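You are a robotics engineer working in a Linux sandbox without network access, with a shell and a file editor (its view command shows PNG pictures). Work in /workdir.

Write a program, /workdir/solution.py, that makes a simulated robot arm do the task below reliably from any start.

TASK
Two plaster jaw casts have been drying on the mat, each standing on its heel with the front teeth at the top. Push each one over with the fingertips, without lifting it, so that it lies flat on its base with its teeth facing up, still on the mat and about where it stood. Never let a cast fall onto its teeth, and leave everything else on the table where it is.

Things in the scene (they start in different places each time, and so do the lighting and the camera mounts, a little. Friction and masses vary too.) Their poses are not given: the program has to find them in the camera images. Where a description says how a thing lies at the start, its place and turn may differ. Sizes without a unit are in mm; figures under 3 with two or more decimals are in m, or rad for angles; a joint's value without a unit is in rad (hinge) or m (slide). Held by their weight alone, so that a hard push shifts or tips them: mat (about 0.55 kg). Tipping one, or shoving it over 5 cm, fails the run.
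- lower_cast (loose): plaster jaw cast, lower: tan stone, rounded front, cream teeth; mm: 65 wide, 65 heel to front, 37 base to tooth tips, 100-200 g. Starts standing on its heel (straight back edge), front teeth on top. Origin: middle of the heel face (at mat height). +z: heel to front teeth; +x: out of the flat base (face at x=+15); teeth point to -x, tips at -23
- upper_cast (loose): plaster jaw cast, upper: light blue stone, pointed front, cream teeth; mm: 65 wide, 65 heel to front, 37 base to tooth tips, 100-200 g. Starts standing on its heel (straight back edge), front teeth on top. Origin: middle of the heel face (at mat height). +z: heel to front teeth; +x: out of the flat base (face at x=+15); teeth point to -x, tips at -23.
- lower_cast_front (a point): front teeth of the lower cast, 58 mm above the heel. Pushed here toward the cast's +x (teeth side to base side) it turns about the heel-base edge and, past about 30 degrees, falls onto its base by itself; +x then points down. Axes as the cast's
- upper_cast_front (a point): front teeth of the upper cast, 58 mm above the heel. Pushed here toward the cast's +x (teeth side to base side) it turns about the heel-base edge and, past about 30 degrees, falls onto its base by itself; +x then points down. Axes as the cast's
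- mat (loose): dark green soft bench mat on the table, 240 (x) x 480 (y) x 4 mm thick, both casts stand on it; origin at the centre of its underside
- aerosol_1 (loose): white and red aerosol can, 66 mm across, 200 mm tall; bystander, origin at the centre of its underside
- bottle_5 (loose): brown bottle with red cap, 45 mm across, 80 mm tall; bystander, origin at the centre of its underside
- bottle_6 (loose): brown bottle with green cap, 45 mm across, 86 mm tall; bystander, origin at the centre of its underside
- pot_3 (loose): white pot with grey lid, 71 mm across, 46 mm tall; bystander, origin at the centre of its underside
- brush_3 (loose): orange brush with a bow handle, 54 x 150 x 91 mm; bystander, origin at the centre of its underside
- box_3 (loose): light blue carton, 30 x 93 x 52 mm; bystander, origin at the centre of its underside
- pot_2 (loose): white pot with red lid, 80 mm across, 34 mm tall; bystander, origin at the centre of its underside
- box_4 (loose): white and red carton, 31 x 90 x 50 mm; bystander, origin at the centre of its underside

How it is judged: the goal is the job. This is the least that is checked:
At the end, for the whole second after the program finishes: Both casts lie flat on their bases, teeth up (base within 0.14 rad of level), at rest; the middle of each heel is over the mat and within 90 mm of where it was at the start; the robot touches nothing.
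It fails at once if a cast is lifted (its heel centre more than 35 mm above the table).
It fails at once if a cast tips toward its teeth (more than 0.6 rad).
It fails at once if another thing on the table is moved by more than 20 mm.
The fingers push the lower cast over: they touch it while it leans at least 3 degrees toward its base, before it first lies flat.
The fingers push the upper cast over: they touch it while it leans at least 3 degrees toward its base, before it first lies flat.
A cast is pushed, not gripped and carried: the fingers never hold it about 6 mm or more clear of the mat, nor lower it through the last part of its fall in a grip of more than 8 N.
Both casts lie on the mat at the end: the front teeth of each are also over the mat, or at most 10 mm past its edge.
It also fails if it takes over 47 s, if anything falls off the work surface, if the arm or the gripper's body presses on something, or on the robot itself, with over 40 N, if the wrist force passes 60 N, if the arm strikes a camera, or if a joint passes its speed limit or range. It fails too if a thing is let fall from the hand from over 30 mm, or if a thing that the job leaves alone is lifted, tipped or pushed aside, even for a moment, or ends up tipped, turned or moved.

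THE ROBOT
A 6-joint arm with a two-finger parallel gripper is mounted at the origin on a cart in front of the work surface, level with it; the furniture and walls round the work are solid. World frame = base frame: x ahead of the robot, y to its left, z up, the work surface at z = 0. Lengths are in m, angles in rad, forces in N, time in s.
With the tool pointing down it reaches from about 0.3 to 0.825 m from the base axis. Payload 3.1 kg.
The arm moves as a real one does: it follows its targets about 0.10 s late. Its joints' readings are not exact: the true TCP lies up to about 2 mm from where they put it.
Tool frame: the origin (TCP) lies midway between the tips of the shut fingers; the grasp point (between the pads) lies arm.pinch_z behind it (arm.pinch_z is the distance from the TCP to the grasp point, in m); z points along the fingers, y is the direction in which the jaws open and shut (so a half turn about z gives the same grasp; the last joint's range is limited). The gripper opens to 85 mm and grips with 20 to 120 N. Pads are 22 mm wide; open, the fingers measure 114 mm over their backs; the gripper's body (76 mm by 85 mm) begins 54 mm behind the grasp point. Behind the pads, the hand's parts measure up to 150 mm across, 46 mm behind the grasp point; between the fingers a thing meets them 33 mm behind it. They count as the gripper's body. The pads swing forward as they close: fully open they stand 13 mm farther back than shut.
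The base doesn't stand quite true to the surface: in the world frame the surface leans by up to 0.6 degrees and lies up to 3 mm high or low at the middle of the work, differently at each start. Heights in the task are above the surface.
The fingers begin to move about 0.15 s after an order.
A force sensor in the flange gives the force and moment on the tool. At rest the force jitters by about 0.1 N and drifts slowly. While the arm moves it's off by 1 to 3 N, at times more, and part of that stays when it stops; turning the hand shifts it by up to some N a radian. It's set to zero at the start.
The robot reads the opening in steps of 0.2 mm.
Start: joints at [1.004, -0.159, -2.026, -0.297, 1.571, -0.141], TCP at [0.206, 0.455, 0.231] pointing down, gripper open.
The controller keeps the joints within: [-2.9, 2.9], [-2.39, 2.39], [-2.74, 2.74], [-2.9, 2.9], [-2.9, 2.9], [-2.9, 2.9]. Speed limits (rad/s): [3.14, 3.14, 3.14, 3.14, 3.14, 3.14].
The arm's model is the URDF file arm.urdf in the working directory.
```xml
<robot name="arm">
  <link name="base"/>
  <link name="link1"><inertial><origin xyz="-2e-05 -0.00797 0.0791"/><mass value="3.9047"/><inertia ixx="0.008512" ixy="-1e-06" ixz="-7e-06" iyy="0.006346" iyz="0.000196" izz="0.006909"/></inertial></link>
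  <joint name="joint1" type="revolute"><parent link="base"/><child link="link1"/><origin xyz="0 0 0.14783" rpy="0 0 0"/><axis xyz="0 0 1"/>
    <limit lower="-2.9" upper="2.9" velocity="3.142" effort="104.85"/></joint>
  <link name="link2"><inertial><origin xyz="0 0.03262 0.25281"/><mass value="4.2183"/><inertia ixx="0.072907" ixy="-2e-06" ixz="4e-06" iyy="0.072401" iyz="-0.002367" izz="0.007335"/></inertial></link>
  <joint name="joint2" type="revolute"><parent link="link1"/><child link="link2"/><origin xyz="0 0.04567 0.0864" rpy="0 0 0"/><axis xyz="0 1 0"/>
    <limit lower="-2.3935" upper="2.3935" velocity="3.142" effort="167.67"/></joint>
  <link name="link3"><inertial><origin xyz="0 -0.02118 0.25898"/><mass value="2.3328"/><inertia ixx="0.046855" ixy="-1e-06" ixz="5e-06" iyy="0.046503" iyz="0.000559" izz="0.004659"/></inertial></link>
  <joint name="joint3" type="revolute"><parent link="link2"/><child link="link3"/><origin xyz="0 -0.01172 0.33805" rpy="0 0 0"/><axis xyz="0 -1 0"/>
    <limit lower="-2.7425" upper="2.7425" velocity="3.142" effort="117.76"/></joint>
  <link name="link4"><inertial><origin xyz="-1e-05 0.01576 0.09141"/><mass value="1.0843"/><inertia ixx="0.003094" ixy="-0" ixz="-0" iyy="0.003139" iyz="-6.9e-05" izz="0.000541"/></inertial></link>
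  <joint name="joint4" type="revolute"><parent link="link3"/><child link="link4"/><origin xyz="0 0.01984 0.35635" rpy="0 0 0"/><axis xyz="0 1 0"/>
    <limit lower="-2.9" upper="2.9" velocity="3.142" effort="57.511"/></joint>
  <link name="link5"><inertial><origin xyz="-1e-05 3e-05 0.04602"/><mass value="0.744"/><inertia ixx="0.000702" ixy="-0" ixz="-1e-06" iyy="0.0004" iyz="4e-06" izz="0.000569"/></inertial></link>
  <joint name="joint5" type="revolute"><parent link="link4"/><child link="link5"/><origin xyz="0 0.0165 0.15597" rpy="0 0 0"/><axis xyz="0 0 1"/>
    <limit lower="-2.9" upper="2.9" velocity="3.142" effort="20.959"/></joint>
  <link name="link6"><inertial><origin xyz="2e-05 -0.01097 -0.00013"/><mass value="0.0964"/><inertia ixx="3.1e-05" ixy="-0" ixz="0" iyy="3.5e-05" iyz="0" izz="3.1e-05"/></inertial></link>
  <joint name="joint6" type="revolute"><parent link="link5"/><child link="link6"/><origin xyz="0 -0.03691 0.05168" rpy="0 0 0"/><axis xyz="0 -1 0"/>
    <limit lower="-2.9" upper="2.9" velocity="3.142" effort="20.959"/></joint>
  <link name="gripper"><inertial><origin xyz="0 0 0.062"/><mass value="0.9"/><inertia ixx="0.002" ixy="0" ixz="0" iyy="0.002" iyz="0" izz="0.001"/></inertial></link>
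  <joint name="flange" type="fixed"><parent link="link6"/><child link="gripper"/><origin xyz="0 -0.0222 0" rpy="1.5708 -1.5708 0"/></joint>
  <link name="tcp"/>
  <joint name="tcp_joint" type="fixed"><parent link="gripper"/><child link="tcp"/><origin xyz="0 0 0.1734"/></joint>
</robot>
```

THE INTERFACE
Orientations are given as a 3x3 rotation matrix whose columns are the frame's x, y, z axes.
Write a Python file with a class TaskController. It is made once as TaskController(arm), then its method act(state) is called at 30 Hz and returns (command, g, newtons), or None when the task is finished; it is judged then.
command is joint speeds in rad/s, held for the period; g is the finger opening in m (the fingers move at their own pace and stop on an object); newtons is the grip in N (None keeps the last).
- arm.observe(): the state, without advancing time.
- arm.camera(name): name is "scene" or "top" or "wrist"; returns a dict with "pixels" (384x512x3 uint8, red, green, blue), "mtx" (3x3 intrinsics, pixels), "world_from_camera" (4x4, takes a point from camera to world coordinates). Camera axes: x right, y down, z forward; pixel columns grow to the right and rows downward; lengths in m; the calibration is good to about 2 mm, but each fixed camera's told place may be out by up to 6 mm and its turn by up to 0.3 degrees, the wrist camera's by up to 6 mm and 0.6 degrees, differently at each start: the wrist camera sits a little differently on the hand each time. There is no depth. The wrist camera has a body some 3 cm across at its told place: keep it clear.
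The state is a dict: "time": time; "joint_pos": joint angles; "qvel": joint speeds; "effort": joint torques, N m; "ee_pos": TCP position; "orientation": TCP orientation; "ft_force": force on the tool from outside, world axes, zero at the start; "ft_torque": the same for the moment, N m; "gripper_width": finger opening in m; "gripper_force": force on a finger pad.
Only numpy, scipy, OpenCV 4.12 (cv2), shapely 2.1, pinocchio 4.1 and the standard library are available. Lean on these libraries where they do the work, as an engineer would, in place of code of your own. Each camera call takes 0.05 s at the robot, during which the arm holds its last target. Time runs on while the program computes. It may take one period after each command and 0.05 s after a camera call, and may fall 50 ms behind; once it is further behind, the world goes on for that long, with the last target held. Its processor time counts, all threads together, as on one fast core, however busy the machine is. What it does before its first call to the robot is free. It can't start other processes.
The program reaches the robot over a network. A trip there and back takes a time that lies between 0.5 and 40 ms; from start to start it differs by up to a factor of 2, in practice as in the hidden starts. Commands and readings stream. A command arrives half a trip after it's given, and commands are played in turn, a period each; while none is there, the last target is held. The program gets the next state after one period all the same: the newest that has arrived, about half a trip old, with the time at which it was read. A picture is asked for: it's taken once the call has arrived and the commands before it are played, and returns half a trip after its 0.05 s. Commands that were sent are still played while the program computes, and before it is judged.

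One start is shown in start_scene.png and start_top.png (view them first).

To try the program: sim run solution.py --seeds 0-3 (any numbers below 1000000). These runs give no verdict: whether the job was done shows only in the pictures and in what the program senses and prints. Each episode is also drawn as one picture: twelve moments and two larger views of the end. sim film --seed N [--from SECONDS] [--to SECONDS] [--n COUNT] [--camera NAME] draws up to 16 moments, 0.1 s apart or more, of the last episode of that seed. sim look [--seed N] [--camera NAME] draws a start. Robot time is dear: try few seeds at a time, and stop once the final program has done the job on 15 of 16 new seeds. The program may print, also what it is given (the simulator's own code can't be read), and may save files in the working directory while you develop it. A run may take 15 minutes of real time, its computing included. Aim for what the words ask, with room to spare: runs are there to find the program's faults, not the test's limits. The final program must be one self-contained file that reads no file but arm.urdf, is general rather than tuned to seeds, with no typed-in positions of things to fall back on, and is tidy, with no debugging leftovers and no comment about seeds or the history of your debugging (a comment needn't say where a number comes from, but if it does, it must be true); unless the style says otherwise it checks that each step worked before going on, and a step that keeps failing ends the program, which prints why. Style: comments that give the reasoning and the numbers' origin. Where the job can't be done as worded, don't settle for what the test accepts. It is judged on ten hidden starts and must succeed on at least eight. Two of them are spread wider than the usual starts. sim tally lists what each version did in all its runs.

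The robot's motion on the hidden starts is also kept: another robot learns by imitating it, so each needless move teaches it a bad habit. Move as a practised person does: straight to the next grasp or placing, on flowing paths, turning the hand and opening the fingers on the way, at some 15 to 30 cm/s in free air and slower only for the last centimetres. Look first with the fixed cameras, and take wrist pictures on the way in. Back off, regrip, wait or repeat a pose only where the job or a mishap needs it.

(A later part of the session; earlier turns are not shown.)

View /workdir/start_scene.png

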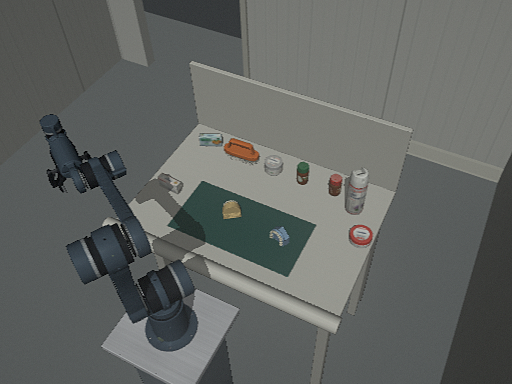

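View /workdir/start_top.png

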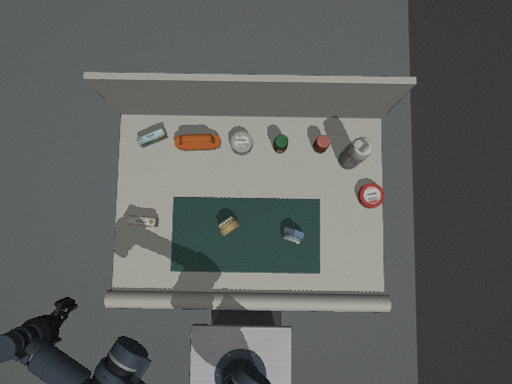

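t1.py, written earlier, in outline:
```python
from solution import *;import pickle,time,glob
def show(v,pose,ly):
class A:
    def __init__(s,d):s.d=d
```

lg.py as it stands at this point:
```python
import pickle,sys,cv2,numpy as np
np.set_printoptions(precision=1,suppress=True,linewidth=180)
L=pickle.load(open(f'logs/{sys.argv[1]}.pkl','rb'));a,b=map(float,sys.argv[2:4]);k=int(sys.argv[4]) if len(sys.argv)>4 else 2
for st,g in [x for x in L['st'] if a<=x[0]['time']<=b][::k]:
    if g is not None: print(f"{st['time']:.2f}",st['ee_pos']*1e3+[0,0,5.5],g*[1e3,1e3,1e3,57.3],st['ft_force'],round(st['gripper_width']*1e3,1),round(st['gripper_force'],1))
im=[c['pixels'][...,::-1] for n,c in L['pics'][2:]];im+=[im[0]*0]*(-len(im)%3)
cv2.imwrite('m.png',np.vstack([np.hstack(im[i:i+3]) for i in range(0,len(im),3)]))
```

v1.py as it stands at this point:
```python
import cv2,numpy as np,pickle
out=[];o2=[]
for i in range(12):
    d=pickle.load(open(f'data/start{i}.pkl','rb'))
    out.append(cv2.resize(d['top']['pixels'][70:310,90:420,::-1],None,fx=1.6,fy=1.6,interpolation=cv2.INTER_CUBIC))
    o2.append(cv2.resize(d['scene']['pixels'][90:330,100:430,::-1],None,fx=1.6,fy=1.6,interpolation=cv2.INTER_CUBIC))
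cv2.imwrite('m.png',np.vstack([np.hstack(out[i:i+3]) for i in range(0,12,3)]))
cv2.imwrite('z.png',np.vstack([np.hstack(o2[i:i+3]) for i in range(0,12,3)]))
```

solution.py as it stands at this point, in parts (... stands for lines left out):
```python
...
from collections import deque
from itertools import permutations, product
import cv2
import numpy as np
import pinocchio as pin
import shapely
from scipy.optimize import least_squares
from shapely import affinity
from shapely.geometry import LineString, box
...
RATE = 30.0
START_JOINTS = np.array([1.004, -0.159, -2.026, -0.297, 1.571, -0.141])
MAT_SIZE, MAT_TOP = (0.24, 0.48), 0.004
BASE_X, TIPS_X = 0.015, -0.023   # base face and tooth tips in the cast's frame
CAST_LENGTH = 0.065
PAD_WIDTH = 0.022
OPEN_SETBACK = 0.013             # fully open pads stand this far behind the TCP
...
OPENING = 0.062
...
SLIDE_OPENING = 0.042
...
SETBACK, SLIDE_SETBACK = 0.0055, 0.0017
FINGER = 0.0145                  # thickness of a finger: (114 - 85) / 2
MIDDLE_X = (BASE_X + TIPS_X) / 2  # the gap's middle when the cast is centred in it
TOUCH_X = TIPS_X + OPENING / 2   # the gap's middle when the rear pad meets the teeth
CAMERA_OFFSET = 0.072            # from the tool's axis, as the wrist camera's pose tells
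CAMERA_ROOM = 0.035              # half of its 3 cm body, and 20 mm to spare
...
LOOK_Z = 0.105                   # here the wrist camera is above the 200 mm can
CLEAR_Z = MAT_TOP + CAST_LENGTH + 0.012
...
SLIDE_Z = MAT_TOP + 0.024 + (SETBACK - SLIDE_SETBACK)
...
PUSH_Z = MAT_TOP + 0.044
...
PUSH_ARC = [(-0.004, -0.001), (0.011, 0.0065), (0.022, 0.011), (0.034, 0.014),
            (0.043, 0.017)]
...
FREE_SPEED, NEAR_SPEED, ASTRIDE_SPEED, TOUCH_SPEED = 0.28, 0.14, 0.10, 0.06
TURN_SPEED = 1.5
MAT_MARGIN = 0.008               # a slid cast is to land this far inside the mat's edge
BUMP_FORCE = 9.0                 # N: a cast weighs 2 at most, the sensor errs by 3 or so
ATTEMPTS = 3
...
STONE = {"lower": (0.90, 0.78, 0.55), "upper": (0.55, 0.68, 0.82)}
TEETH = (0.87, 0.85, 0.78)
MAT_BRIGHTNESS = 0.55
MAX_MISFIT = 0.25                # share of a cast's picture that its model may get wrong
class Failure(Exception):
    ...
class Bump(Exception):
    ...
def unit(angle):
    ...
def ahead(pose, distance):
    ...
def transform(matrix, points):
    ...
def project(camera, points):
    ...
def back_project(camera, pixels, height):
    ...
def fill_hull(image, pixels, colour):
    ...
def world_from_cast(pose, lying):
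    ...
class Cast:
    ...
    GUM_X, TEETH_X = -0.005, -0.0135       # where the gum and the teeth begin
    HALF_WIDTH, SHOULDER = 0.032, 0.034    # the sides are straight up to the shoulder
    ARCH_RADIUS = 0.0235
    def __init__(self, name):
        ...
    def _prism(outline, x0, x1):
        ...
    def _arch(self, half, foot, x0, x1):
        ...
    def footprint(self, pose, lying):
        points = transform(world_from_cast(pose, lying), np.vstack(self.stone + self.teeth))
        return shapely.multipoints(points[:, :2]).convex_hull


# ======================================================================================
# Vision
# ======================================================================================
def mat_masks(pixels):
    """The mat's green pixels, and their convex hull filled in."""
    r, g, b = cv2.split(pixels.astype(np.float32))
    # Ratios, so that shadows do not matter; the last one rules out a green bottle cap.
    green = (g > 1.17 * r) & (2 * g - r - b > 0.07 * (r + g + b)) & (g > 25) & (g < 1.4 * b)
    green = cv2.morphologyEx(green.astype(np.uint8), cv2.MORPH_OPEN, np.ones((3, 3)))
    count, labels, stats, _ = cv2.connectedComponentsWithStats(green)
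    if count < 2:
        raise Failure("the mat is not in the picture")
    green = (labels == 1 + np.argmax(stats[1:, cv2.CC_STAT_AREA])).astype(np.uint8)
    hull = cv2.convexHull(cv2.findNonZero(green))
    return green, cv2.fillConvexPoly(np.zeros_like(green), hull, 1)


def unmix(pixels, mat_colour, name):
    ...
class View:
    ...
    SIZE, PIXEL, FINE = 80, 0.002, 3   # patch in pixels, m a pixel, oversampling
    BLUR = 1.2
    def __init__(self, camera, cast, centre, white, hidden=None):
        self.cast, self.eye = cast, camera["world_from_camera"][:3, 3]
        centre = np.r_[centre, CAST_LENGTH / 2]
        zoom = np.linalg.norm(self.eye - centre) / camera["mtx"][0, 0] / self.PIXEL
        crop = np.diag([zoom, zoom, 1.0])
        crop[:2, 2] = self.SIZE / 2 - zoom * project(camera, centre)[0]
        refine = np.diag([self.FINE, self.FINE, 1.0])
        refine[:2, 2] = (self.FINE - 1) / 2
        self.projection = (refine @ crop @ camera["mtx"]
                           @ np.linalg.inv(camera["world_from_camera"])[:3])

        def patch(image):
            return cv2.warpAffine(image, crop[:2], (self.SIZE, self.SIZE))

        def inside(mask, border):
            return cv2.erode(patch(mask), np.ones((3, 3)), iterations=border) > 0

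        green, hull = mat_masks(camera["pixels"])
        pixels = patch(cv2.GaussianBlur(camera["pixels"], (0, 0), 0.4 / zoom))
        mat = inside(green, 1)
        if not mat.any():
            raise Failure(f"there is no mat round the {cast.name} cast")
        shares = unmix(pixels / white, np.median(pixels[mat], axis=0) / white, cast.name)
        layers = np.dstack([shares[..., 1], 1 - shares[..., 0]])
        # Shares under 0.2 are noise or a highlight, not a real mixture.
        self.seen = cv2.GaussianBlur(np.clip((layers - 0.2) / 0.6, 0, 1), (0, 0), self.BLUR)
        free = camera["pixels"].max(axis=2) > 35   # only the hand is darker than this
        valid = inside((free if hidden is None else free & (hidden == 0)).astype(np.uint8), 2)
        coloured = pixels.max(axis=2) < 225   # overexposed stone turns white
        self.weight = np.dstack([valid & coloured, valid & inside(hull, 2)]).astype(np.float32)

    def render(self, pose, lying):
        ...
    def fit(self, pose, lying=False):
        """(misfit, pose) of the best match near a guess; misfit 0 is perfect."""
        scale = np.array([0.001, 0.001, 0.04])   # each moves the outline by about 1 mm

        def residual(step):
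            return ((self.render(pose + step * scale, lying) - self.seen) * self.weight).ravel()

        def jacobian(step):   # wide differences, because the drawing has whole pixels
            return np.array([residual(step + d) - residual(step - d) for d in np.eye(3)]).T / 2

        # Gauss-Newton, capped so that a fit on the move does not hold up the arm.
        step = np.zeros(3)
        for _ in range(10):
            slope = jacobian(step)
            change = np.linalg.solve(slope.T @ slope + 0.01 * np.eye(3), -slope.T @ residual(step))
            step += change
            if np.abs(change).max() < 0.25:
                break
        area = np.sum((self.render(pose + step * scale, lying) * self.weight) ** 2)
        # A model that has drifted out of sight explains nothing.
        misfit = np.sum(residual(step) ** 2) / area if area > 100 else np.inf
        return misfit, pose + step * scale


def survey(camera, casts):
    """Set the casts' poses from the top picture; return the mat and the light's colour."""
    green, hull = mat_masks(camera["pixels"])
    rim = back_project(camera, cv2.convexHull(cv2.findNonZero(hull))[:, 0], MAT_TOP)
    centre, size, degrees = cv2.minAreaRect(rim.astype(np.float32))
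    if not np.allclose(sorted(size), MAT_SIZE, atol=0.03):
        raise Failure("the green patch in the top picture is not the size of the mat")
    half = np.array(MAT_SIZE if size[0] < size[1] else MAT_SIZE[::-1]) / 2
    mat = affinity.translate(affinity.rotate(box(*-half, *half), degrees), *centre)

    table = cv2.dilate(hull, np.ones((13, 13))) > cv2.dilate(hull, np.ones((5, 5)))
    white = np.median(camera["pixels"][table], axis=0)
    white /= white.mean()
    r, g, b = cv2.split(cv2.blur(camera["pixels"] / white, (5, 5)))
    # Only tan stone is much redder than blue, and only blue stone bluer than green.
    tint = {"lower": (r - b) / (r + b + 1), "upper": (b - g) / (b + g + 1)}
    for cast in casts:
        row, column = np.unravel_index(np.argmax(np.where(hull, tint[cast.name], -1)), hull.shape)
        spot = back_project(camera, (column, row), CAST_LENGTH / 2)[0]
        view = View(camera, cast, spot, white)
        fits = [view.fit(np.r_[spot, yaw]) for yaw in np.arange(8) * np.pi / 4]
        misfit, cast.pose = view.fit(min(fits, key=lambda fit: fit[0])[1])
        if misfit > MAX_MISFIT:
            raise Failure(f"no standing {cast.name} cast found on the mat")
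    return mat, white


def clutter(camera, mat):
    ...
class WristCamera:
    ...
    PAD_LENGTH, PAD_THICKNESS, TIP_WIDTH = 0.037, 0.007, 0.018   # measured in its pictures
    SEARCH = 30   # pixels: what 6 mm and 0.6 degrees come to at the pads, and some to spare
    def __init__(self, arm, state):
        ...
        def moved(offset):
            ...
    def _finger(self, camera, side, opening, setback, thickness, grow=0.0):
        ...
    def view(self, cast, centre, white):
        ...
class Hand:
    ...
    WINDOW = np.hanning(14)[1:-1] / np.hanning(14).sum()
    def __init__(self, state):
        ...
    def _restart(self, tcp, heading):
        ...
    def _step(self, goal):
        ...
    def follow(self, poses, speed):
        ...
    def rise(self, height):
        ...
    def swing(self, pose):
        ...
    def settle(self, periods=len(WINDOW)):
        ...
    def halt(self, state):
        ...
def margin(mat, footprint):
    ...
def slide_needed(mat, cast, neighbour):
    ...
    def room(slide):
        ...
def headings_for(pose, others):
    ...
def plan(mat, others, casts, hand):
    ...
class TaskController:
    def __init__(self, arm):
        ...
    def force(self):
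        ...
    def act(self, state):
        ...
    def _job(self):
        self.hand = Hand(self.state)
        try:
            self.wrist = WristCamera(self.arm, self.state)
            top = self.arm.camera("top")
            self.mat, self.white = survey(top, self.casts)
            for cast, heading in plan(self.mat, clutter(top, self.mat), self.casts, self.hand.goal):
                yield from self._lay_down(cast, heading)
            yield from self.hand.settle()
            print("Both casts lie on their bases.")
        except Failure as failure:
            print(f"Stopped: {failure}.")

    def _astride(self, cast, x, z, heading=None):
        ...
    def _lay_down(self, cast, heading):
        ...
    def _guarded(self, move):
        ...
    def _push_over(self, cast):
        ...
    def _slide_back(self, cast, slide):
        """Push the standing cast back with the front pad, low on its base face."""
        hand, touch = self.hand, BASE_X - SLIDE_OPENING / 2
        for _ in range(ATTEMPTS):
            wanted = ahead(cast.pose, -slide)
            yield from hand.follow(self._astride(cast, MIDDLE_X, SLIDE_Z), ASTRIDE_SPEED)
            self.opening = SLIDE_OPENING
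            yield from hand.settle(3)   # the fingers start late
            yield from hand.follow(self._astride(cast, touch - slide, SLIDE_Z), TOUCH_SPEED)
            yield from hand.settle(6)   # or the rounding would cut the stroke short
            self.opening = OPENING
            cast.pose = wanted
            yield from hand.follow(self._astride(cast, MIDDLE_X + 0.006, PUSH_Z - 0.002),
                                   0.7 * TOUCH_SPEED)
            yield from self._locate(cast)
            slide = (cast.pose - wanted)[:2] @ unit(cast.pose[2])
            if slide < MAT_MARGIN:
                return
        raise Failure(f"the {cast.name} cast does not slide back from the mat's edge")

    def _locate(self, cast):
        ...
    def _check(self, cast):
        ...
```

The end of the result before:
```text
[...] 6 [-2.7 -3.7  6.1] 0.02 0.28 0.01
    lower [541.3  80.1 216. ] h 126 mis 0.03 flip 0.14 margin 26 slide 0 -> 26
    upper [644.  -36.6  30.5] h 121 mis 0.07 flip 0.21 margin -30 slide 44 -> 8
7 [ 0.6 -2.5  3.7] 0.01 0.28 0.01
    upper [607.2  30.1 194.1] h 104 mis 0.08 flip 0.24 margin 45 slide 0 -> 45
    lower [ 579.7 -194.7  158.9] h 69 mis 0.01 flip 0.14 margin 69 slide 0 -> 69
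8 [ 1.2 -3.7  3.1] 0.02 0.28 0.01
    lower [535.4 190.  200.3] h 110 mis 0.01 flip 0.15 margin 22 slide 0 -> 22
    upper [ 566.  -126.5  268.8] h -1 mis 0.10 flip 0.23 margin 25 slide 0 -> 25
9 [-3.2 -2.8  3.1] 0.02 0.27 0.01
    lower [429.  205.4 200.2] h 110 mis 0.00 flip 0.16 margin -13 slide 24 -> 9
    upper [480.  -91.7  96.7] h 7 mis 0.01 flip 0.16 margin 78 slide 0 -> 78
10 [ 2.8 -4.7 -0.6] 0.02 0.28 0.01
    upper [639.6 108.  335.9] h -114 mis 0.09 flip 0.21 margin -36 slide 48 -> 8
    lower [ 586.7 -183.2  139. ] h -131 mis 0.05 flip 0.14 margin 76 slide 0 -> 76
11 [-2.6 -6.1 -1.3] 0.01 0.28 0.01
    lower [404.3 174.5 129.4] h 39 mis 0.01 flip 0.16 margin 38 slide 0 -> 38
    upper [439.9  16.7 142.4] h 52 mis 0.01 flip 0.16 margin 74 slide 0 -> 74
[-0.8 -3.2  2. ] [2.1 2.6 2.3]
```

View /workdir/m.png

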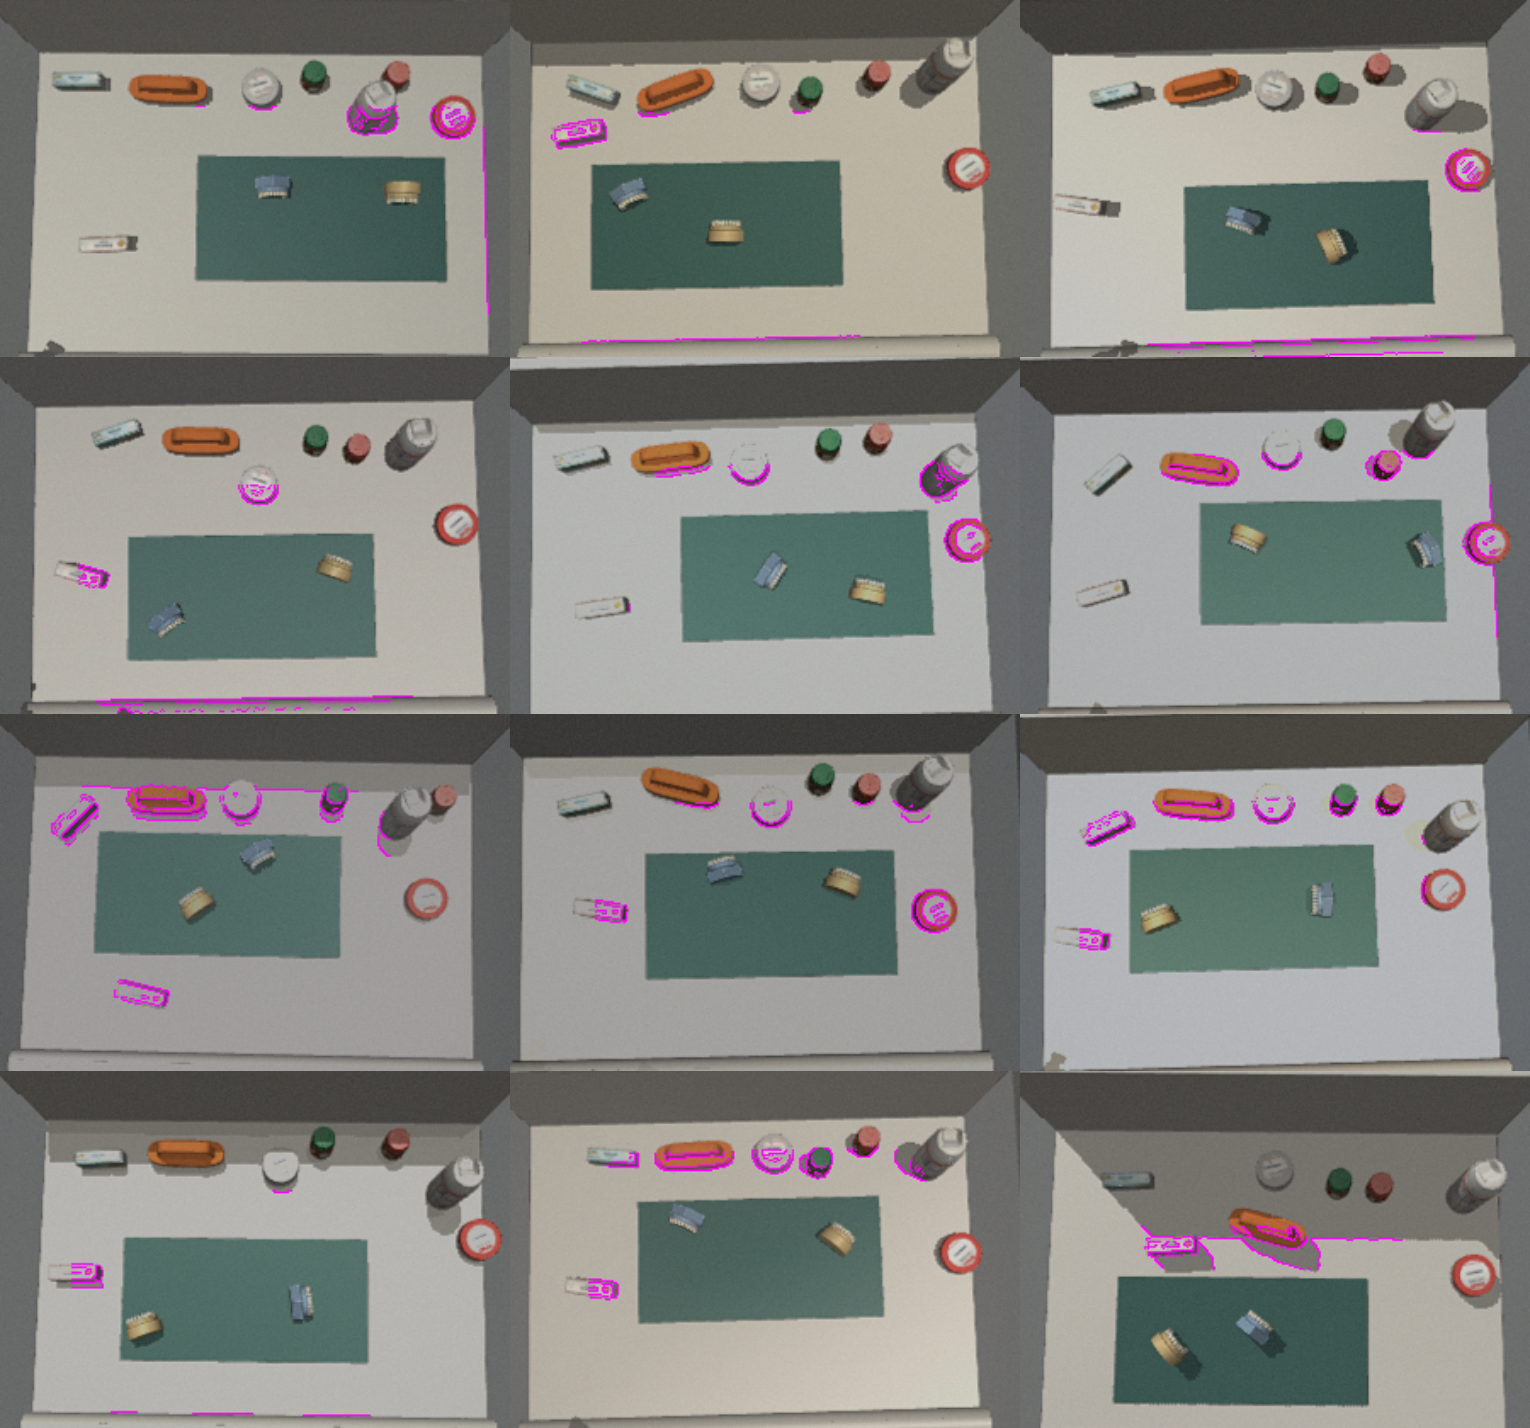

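```bash
cd /workdir; cat solution.py dbg_tail.py > dbg.py; sim run dbg.py --seeds 6,7,8,11,20,21
```

```text
seed 6: ran (10.62 s, 0.3 s of it while the program computed)
  peaks (forces smoothed over 0.04 s; joint_speed as a share of its limit): {'wrist_N': 3.3, 'joint_speed': 0.4}
  printed:
      fit t=2.47 lower lying=False mis=0.00 pose=[540.8  81.1 216.3] along/side=[-0.3 -0.9] dyaw=-0.1
      fit t=4.39 lower lying=True mis=0.02 pose=[539.5  80.4 216.2] along/side=[ 1.4 -0.2] dyaw=-0.1
    The lower cast lies flat, 25 mm inside the mat's edge.
      fit t=5.34 upper lying=False mis=0.00 pose=[643.4 -34.7  32.1] along/side=[0.2 1. ] dyaw=0.6
      fit t=5.34 upper lying=False mis=0.12 pose=[641.3 -36.1 204.9] along/side=[-5.6 -0.9] dyaw=-6.6
      fit t=7.53 upper lying=False mis=0.00 pose=[610.1 -56.9  33.5] along/side=[ 4.  -1.2] dyaw=1.4
      fit t=7.53 upper lying=False mis=0.11 pose=[607.6 -58.6 215.2] along/side=[-8.9  1.3] dyaw=3.1
      fit t=8.88 upper lying=True mis=0.02 pose=[611.5 -57.2  32.8] along/side=[ 1.  -1.1] dyaw=-0.7
    The upper cast lies flat, 3 mm inside the mat's edge.
    Both casts lie on their bases.
    log 435994 alt [0.14, 0.63, 0.36] corr [-2.7 -3.7  6.1]
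seed 7: ran (9.45 s, 0.3 s of it while the program computed)
  peaks (forces smoothed over 0.04 s; joint_speed as a share of its limit): {'wrist_N': 3.29, 'joint_speed': 0.31}
  printed:
      fit t=2.74 upper lying=False mis=0.00 pose=[604.9  28.8 194. ] along/side=[2.7 0.7] dyaw=-0.3
      fit t=4.66 upper lying=True mis=0.02 pose=[603.8  27.8 192.8] along/side=[1.3 0.7] dyaw=-1.3
    The upper cast lies flat, 47 mm inside the mat's edge.
      fit t=5.78 lower lying=False mis=0.00 pose=[ 577.  -195.3  158.4] along/side=[ 0.6 -0.5] dyaw=-0.6
      fit t=7.69 lower lying=True mis=0.02 pose=[ 576.5 -194.3  159.3] along/side=[ 0.8 -0.8] dyaw=0.9
    The lower cast lies flat, 70 mm inside the mat's edge.
    Both casts lie on their bases.
    log 436536 alt [0.13, 0.51, 0.14, 0.59] corr [ 0.6 -2.3  3.7]
seed 8: ran (9.39 s, 0.31 s of it while the program computed)
  peaks (forces smoothed over 0.04 s; joint_speed as a share of its limit): {'wrist_N': 3.43, 'joint_speed': 0.53}
  printed:
      fit t=2.38 lower lying=False mis=0.01 pose=[536.  190.  201.1] along/side=[-0.5  0.4] dyaw=0.8
      fit t=4.30 lower lying=True mis=0.05 pose=[534.9 190.5 200. ] along/side=[ 0.8 -0.9] dyaw=-1.1
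    The lower cast lies flat, 21 mm inside the mat's edge.
      fit t=5.72 upper lying=False mis=0.03 pose=[ 567.6 -125.7  268. ] along/side=[-1.1  1.1] dyaw=-0.8
      fit t=7.64 upper lying=True mis=0.04 pose=[ 567.3 -126.6  268.1] along/side=[ 0.9 -0.2] dyaw=0.1
    The upper cast lies flat, 25 mm inside the mat's edge.
    Both casts lie on their bases.
    log 421941 alt [0.13, 0.56, 0.17, 0.87] corr [ 1.2 -3.7  3.1]
seed 11: ran (8.68 s, 0.3 s of it while the program computed)
  peaks (forces smoothed over 0.04 s; joint_speed as a share of its limit): {'wrist_N': 3.06, 'joint_speed': 0.29}
  printed:
      fit t=1.94 lower lying=False mis=0.01 pose=[414.5 177.  129.7] along/side=[-4.6 -9.4] dyaw=0.5
      fit t=3.89 lower lying=True mis=0.02 pose=[413.5 178.3 130.2] along/side=[ 1.7 -0.1] dyaw=0.5
    The lower cast lies flat, 37 mm inside the mat's edge.
      fit t=5.02 upper lying=False mis=0.01 pose=[450.4  19.  142.8] along/side=[-0.2 -0.2] dyaw=1.0
      fit t=5.02 upper lying=False mis=0.11 pose=[453.7  16.  320.4] along/side=[-3.3 -0.1] dyaw=-1.5
      fit t=6.93 upper lying=True mis=0.03 pose=[447.3  20.4 142.2] along/side=[3.3 0.8] dyaw=-0.6
    The upper cast lies flat, 72 mm inside the mat's edge.
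    Both casts lie on their bases.
    log 413835 alt [0.15, 0.62, 0.71] corr [-2.8 -6.1 -0.6]
seed 20: ran (8.96 s, 0.28 s of it while the program computed)
  peaks (forces smoothed over 0.04 s; joint_speed as a share of its limit): {'wrist_N': 3.07, 'joint_speed': 0.23}
  printed:
      fit t=2.52 lower lying=False mis=0.00 pose=[501.6  24.1 301.1] along/side=[-4.8  5.5] dyaw=-0.6
      fit t=4.43 lower lying=True mis=0.03 pose=[502.4  22.7 299.8] along/side=[1.6 0. ] dyaw=-1.2
    The lower cast lies flat, 32 mm inside the mat's edge.
      fit t=5.28 upper lying=False mis=0.00 pose=[ 422.2 -108.3   92.6] along/side=[0.3 0. ] dyaw=-0.2
      fit t=7.20 upper lying=True mis=0.10 pose=[ 422.  -106.3   91.4] along/side=[2.  0.1] dyaw=-1.1
    The upper cast lies flat, 38 mm inside the mat's edge.
    Both casts lie on their bases.
    log 439975 alt [0.13, 0.7, 0.13, 0.64] corr [-1.2 -2.3  3.7]
seed 21: ran (10.73 s, 0.3 s of it while the program computed)
  peaks (forces smoothed over 0.04 s; joint_speed as a share of its limit): {'wrist_N': 3.09, 'joint_speed': 0.6}
  printed:
      fit t=2.54 lower lying=False mis=0.00 pose=[583.   83.5 -46.1] along/side=[ 1.5 -8.5] dyaw=0.8
      fit t=4.72 lower lying=False mis=0.00 pose=[556.2 113.3 -44.9] along/side=[4.  1.3] dyaw=1.1
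      fit t=4.72 lower lying=False mis=0.11 pose=[555.7 113.8 135.1] along/side=[-11.2  -1.3] dyaw=1.1
      fit t=6.08 lower lying=True mis=0.02 pose=[556.3 112.8 -46.3] along/side=[ 0.4 -0.2] dyaw=-1.3
    The lower cast lies flat, 6 mm inside the mat's edge.
      fit t=7.07 upper lying=False mis=0.00 pose=[469.  -29.5 192.3] along/side=[-2.3 -0.4] dyaw=0.6
      fit t=8.98 upper lying=True mis=0.03 pose=[466.5 -31.  191.4] along/side=[2.7 0.9] dyaw=-0.9
    The upper cast lies flat, 1 mm inside the mat's edge.
    Both casts lie on their bases.
    log 453343 alt [0.13, 0.59, 0.13, 0.7] corr [-1.  -0.5  4.3]
seed 6 drawn, picture: /workdir/pics/film_24_6.png
seed 7 drawn, picture: /workdir/pics/film_24_7.png
seed 8 drawn, picture: /workdir/pics/film_24_8.png
seed 11 drawn, picture: /workdir/pics/film_24_11.png
seed 20 drawn, picture: /workdir/pics/film_24_20.png
seed 21 drawn, picture: /workdir/pics/film_24_21.png
6 run
```

```bash
cd /workdir; python3 - <<'E'
s=open('solution.py').read()
a='''        hand, touch = self.hand, BASE_X - SLIDE_OPENING / 2
'''
assert a in s
s=s.replace(a,'''        # The cast rocks a few degrees while it slides and gives back 3 mm when let go.
        hand, touch = self.hand, BASE_X - SLIDE_OPENING / 2 - 0.003
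''')
open('solution.py','w').write(s)
E
cat > t3.py <<'E'
from t1 import *
rng=np.random.default_rng(0)
def pert(c,g): return dict(c,pixels=np.clip(c['pixels']*g+rng.normal(0,2,c['pixels'].shape),0,255).astype(np.uint8))
G=[np.array(t)*b for t in([1.08,1,.88],[.92,1,1.08],[.97,1.04,.97],[1.03,.97,1.03]) for b in(.6,1.2)]
worst=np.zeros(len(G))
for i in range(12):
    d=pickle.load(open(f'data/start{i}.pkl','rb'));cs=[Cast('lower'),Cast('upper')];survey(d['top'],cs);ref=[c.pose for c in cs];c0=WristCamera(A(d),d['state']).correction
    for k,g in enumerate(G):
        e=np.abs(WristCamera(A(dict(wrist=pert(d['wrist'],g))),d['state']).correction-c0).max()
        if e>.0015:print('cal',i,k,e)
        try:
            survey(pert(d['top'],g),cs)
            for c,r in zip(cs,ref):
                if np.linalg.norm((c.pose-r)[:2])>.004 or np.cos(c.pose[2]-r[2])<.99: print('off',i,k,c.name,(c.pose-r)*[1e3,1e3,57])
        except Failure as f: print(i,k,f)
for f in ['435994','436536','421941','413835','439975','453343']:
    L=pickle.load(open(f'logs/{f}.pkl','rb'));top=L['pics'][1][1];cs=[Cast('lower'),Cast('upper')];mat,wh=survey(top,cs)
    st=L['st'][0][0];w=WristCamera(A(dict(wrist=L['pics'][0][1])),st);pl=plan(mat,clutter(top,mat),cs,Hand(st).goal)
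    for c,pic,ly in((pl[0][0],L['pics'][2][1],False),(pl[1][0],L['pics'][-1][1],True)):
        w.arm=A(dict(wrist=pic));m0,p0=w.view(c,ahead(c.pose,.03*ly)[:2],wh).fit(c.pose,ly);out=[]
        for g in G:
            w.arm=A(dict(wrist=pert(pic,g)));a=rng.uniform(0,7);gs=p0+np.r_[.018*unit(a),.15]
            try:
                v=w.view(c,ahead(gs,.03*ly)[:2],wh*g/g.mean());m,p=v.fit(gs,ly);m2=v.fit(gs,False)[0] if ly else v.fit(ahead(gs,-.008)+[0,0,np.pi])[0];out.append(f'{m:.2f}/{m2:.2f}/{np.linalg.norm((p-p0)[:2])*1e3:.0f}')
            except Failure as e: out.append('F')
        print(f,c.name,ly,f'{m0:.2f}',*out)
E
python3 t3.py; python3 lg.py 439975 0 0
```

View /workdir/m.png

```text
0 6 the green patch in the top picture is not the size of the mat
0 7 the green patch in the top picture is not the size of the mat
2 6 the green patch in the top picture is not the size of the mat
3 0 the green patch in the top picture is not the size of the mat
3 2 the green patch in the top picture is not the size of the mat
3 6 the green patch in the top picture is not the size of the mat
3 7 the green patch in the top picture is not the size of the mat
4 6 the green patch in the top picture is not the size of the mat
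5 6 the green patch in the top picture is not the size of the mat
6 0 the green patch in the top picture is not the size of the mat
6 6 the green patch in the top picture is not the size of the mat
6 7 the green patch in the top picture is not the size of the mat
7 6 the green patch in the top picture is not the size of the mat
7 7 the green patch in the top picture is not the size of the mat
8 0 no standing lower cast found on the mat
8 6 the green patch in the top picture is not the size of the mat
9 6 the green patch in the top picture is not the size of the mat
9 7 the green patch in the top picture is not the size of the mat
10 0 the green patch in the top picture is not the size of the mat
10 1 the green patch in the top picture is not the size of the mat
10 6 the green patch in the top picture is not the size of the mat
10 7 the green patch in the top picture is not the size of the mat
11 6 the green patch in the top picture is not the size of the mat
435994 lower False 0.00 0.05/0.18/0 0.03/0.14/1 0.01/0.15/0 0.03/0.16/0 0.01/0.15/0 0.03/0.16/0 0.01/0.15/0 0.02/0.14/0
435994 upper True 0.05 0.05/inf/3 0.02/0.28/3 0.04/inf/3 0.04/inf/3 0.04/inf/3 0.02/0.20/4 0.04/0.24/3 0.04/0.85/3
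436536 upper False 0.00 0.03/0.13/0 0.01/0.13/0 0.02/0.12/0 0.00/0.13/0 0.02/0.12/0 0.01/0.13/0 0.01/0.12/0 0.00/0.12/0
436536 lower True 0.02 0.02/0.29/0 0.02/inf/0 0.02/inf/0 0.02/inf/0 0.02/inf/1 0.02/inf/0 0.02/0.30/1 0.02/0.63/0
421941 lower False 0.01 0.02/0.13/0 0.01/0.13/0 0.02/0.13/0 0.01/0.13/0 0.01/0.13/0 0.01/0.13/0 0.01/0.13/0 0.01/0.13/0
421941 upper True 0.04 0.04/0.20/0 0.03/0.20/0 0.04/inf/0 0.05/0.54/2 0.04/1.09/0 0.03/inf/1 0.04/0.43/1 0.05/2.69/1
413835 lower False 0.01 0.02/0.16/0 0.07/0.17/0 0.02/0.17/0 0.01/0.13/0 0.02/0.16/0 0.01/0.12/0 0.02/0.16/0 0.06/0.17/0
413835 upper True 0.02 0.02/0.29/0 0.02/inf/0 0.02/0.53/1 0.07/1.66/1 0.03/inf/1 0.02/inf/0 0.03/inf/0 0.05/inf/1
439975 lower False 0.00 0.00/0.15/0 0.04/0.14/1 0.00/0.15/0 0.01/0.12/0 0.00/0.15/0 0.01/0.12/0 0.00/0.15/0 0.03/0.14/1
439975 upper True 0.06 0.13/0.44/0 0.08/0.35/0 0.09/7.24/0 0.26/8.95/1 0.09/inf/0 0.16/inf/0 0.09/0.73/0 0.25/0.74/1
453343 lower False 0.00 0.00/0.13/0 0.02/0.15/0 0.00/0.13/0 0.00/0.13/0 0.00/0.13/0 0.00/0.12/0 0.00/0.13/0 0.02/0.14/0
453343 upper True 0.02 0.05/inf/0 0.03/0.57/0 0.04/inf/0 0.04/inf/1 0.05/0.40/0 0.02/0.34/1 0.04/inf/1 0.04/0.39/0
```

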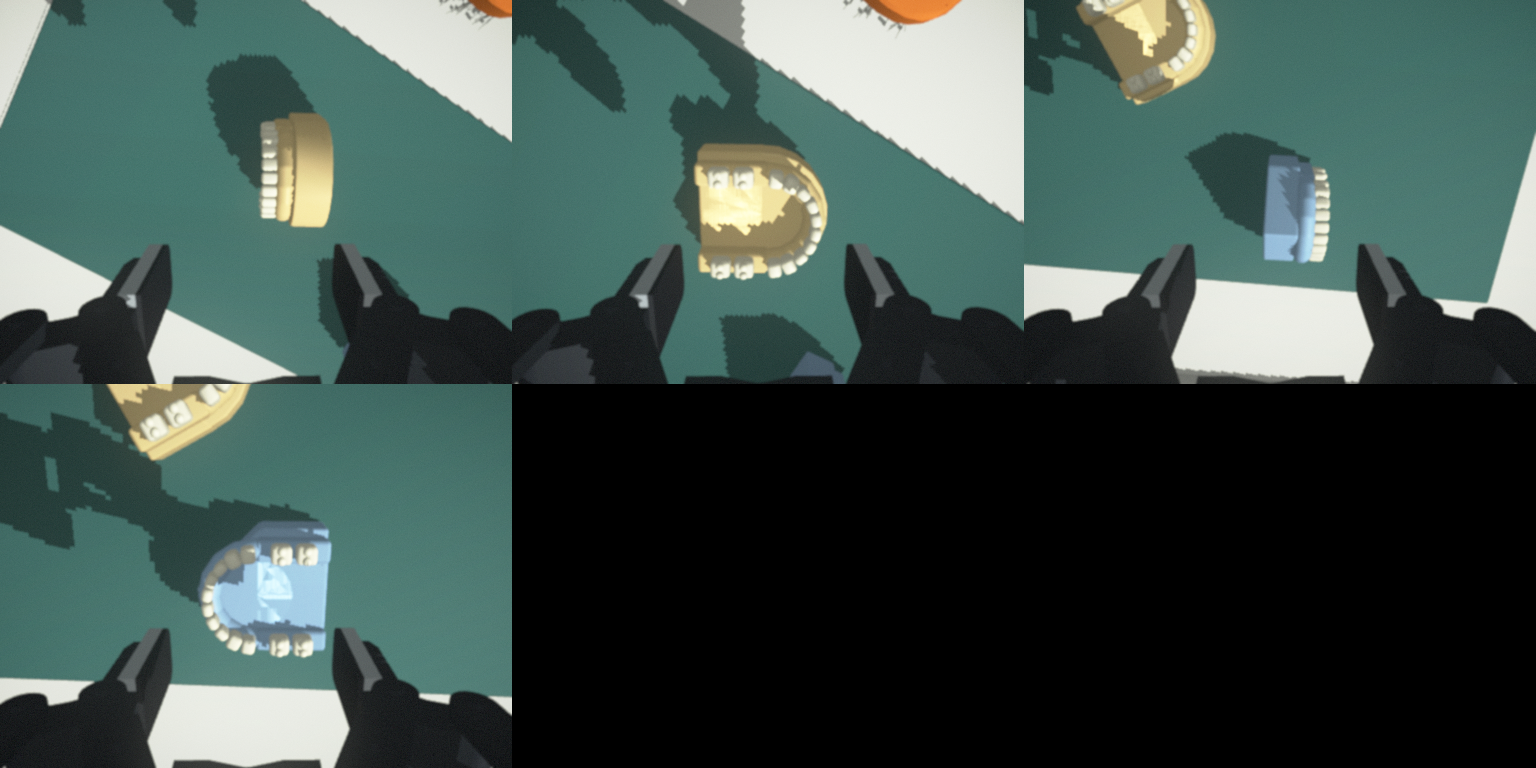

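```bash
cd /workdir; python3 - <<'E'
s=open('solution.py').read()
def rep(a,b):
    global s
    assert s.count(a)==1,a
    s=s.replace(a,b)
rep('''def mat_masks(pixels):
    """The mat's green pixels, and their convex hull filled in."""
    r, g, b = cv2.split(pixels.astype(np.float32))
''','''def light_colour(pixels):
    """The light's tint, from the white table: the brightest tenth of the top picture."""
    grey = pixels.sum(axis=2)
    white = np.median(pixels[grey >= np.percentile(grey, 90)], axis=0)
    return (white / white.mean()).astype(np.float32)


def mat_masks(pixels, white):
    """The mat's green pixels, and their convex hull filled in."""
    r, g, b = cv2.split(cv2.medianBlur(pixels, 3) / white)
''')
rep("green = (g > 1.17 * r) & (2 * g - r - b > 0.07 * (r + g + b)) & (g > 25) & (g < 1.4 * b)","green = (g > 1.15 * r) & (2 * g - r - b > 0.06 * (r + g + b)) & (g > 20) & (g < 1.4 * b)")
rep('''        green, hull = mat_masks(camera["pixels"])
        pixels''','''        green, hull = mat_masks(camera["pixels"], white)
        pixels''')
rep('''def survey(camera, casts):
    """Set the casts' poses from the top picture; return the mat and the light's colour."""
    green, hull = mat_masks(camera["pixels"])
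''','''def survey(camera, casts, white):
    """Set the casts' poses from the top picture and return the mat's outline."""
    _, hull = mat_masks(camera["pixels"], white)
''')
rep('''    table = cv2.dilate(hull, np.ones((13, 13))) > cv2.dilate(hull, np.ones((5, 5)))
    white = np.median(camera["pixels"][table], axis=0)
    white /= white.mean()
''','')
rep("    return mat, white\n","    return mat\n")
rep("            self.mat, self.white = survey(top, self.casts)\n",'''            self.white = light_colour(top["pixels"])
            self.mat = survey(top, self.casts, self.white)
''')
rep('''        area = np.sum((self.render(pose + step * scale, lying) * self.weight) ** 2)
        # A model that has drifted out of sight explains nothing.
        misfit = np.sum(residual(step) ** 2) / area if area > 100 else np.inf
        return misfit, pose + step * scale
''','''        pose = pose + step * scale
        model = self.render(pose, lying)
        # Judge it within 12 mm of the model only: the other cast may be in the patch.
        near = cv2.dilate(model[..., 1], np.ones((13, 13))) > 0.5
        error = np.sum(((model - self.seen) * self.weight)[near] ** 2)
        area = np.sum((model * self.weight) ** 2)
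        # A model that has drifted out of sight explains nothing.
        return (error / area if area > 100 else np.inf), pose
''')
open('solution.py','w').write(s)
s=open('t1.py').read()
s=s.replace("class A:","_sv=survey\ndef survey(c,cs):\n    w=light_colour(c['pixels']);return _sv(c,cs,w),w\nclass A:")
open('t1.py','w').write(s)
E
python3 t3.py; python3 t1.py | grep mis
```

```text
435994 lower False 0.00 0.01/0.15/0 0.03/0.14/1 0.01/0.15/0 0.00/0.13/0 0.01/0.15/0 0.00/0.13/0 0.01/0.15/0 0.02/0.14/0
435994 upper True 0.05 0.03/inf/3 0.02/0.25/4 0.03/inf/4 0.03/inf/4 0.03/inf/3 0.01/0.19/4 0.03/0.27/3 0.04/0.68/4
436536 upper False 0.00 0.00/0.10/0 0.00/0.12/0 0.00/0.10/0 0.00/0.13/0 0.00/0.11/0 0.00/0.12/0 0.00/0.10/0 0.00/0.12/0
436536 lower True 0.02 0.02/0.29/0 0.02/inf/0 0.02/inf/0 0.02/inf/0 0.02/inf/1 0.02/inf/0 0.02/0.30/0 0.02/0.57/1
421941 lower False 0.01 0.01/0.13/0 0.01/0.14/0 0.01/0.13/0 0.01/0.13/0 0.01/0.14/0 0.01/0.13/0 0.01/0.13/0 0.01/0.13/0
421941 upper True 0.03 0.03/0.19/1 0.03/0.18/1 0.03/inf/1 0.05/0.53/2 0.04/0.81/1 0.03/inf/0 0.03/0.39/1 0.04/1.07/0
413835 lower False 0.01 0.02/0.16/0 0.06/0.17/1 0.02/0.17/0 0.01/0.13/0 0.02/0.16/0 0.01/0.13/0 0.02/0.16/0 0.05/0.16/1
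413835 upper True 0.02 0.02/0.31/1 0.02/inf/0 0.02/0.46/0 0.07/1.10/1 0.03/inf/0 0.02/inf/0 0.02/inf/0 0.04/inf/0
439975 lower False 0.00 0.00/0.15/0 0.04/0.14/1 0.00/0.15/0 0.01/0.12/0 0.00/0.15/0 0.01/0.12/0 0.00/0.15/0 0.03/0.14/1
439975 upper True 0.02 0.02/0.29/1 0.03/0.25/0 0.02/2.02/1 0.06/inf/2 0.02/inf/1 0.02/inf/0 0.02/0.47/1 0.03/0.34/1
453343 lower False 0.00 0.00/0.13/0 0.02/0.15/0 0.00/0.13/0 0.00/0.12/0 0.00/0.13/0 0.00/0.12/0 0.00/0.13/0 0.02/0.14/0
453343 upper True 0.02 0.04/inf/1 0.02/0.51/0 0.04/inf/0 0.04/inf/0 0.04/0.33/0 0.02/0.30/1 0.04/inf/1 0.04/0.33/1
    upper [575.2 -43.5   1.2] h 91 mis 0.01 flip 0.16 margin -21 slide 32 -> 11
    lower [ 564.5 -290.3  358.3] h 88 mis 0.01 flip 0.15 margin -10 slide 20 -> 10
    lower [453.8  47.9 177.9] h 88 mis 0.03 flip 0.17 margin 24 slide 0 -> 24
    upper [532.6 229.6  25.2] h 115 mis 0.00 flip 0.16 margin -15 slide 28 -> 10
    upper [497.3  41.3 339.7] h 70 mis 0.01 flip 0.15 margin -7 slide 16 -> 8
    lower [ 440.7 -123.8  112.7] h 23 mis 0.03 flip 0.19 margin 65 slide 0 -> 65
    upper [409.9 148.   35.6] h 126 mis 0.00 flip 0.15 margin 20 slide 0 -> 20
    lower [ 501.  -175.5  160.7] h 71 mis 0.03 flip 0.16 margin 55 slide 0 -> 55
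    lower [ 478.7 -223.   166.4] h 76 mis 0.01 flip 0.16 margin 4 slide 0 -> 4
    upper [525.7 -39.6  54.9] h -35 mis 0.01 flip 0.16 margin 55 slide 0 -> 55
    lower [576.   27.6 335.8] h 66 mis 0.01 flip 0.15 margin -2 slide 12 -> 9
    upper [ 544.  -317.8  292.8] h 23 mis 0.04 flip 0.22 margin -34 slide 48 -> 10
    lower [541.1  80.2 216.8] h 127 mis 0.03 flip 0.14 margin 27 slide 0 -> 27
    upper [644.  -36.6  30.9] h 121 mis 0.02 flip 0.17 margin -29 slide 44 -> 9
    upper [607.2  30.1 194.1] h 104 mis 0.02 flip 0.17 margin 45 slide 0 -> 45
    lower [ 579.7 -194.7  158.9] h 69 mis 0.01 flip 0.14 margin 69 slide 0 -> 69
    lower [535.4 190.  200.4] h 110 mis 0.00 flip 0.15 margin 22 slide 0 -> 22
    upper [ 566.1 -126.4  269. ] h -1 mis 0.09 flip 0.22 margin 25 slide 0 -> 25
    lower [429.  205.4 200.2] h 110 mis 0.00 flip 0.16 margin -14 slide 24 -> 9
    upper [480.  -91.7  96.7] h 7 mis 0.01 flip 0.16 margin 78 slide 0 -> 78
    upper [639.6 108.  335.9] h -114 mis 0.01 flip 0.14 margin -36 slide 48 -> 8
    lower [ 586.6 -183.3  139. ] h -131 mis 0.04 flip 0.14 margin 76 slide 0 -> 76
    lower [404.3 174.5 129.4] h 39 mis 0.02 flip 0.17 margin 37 slide 0 -> 37
    upper [439.8  16.7 142. ] h 52 mis 0.01 flip 0.16 margin 74 slide 0 -> 74
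```

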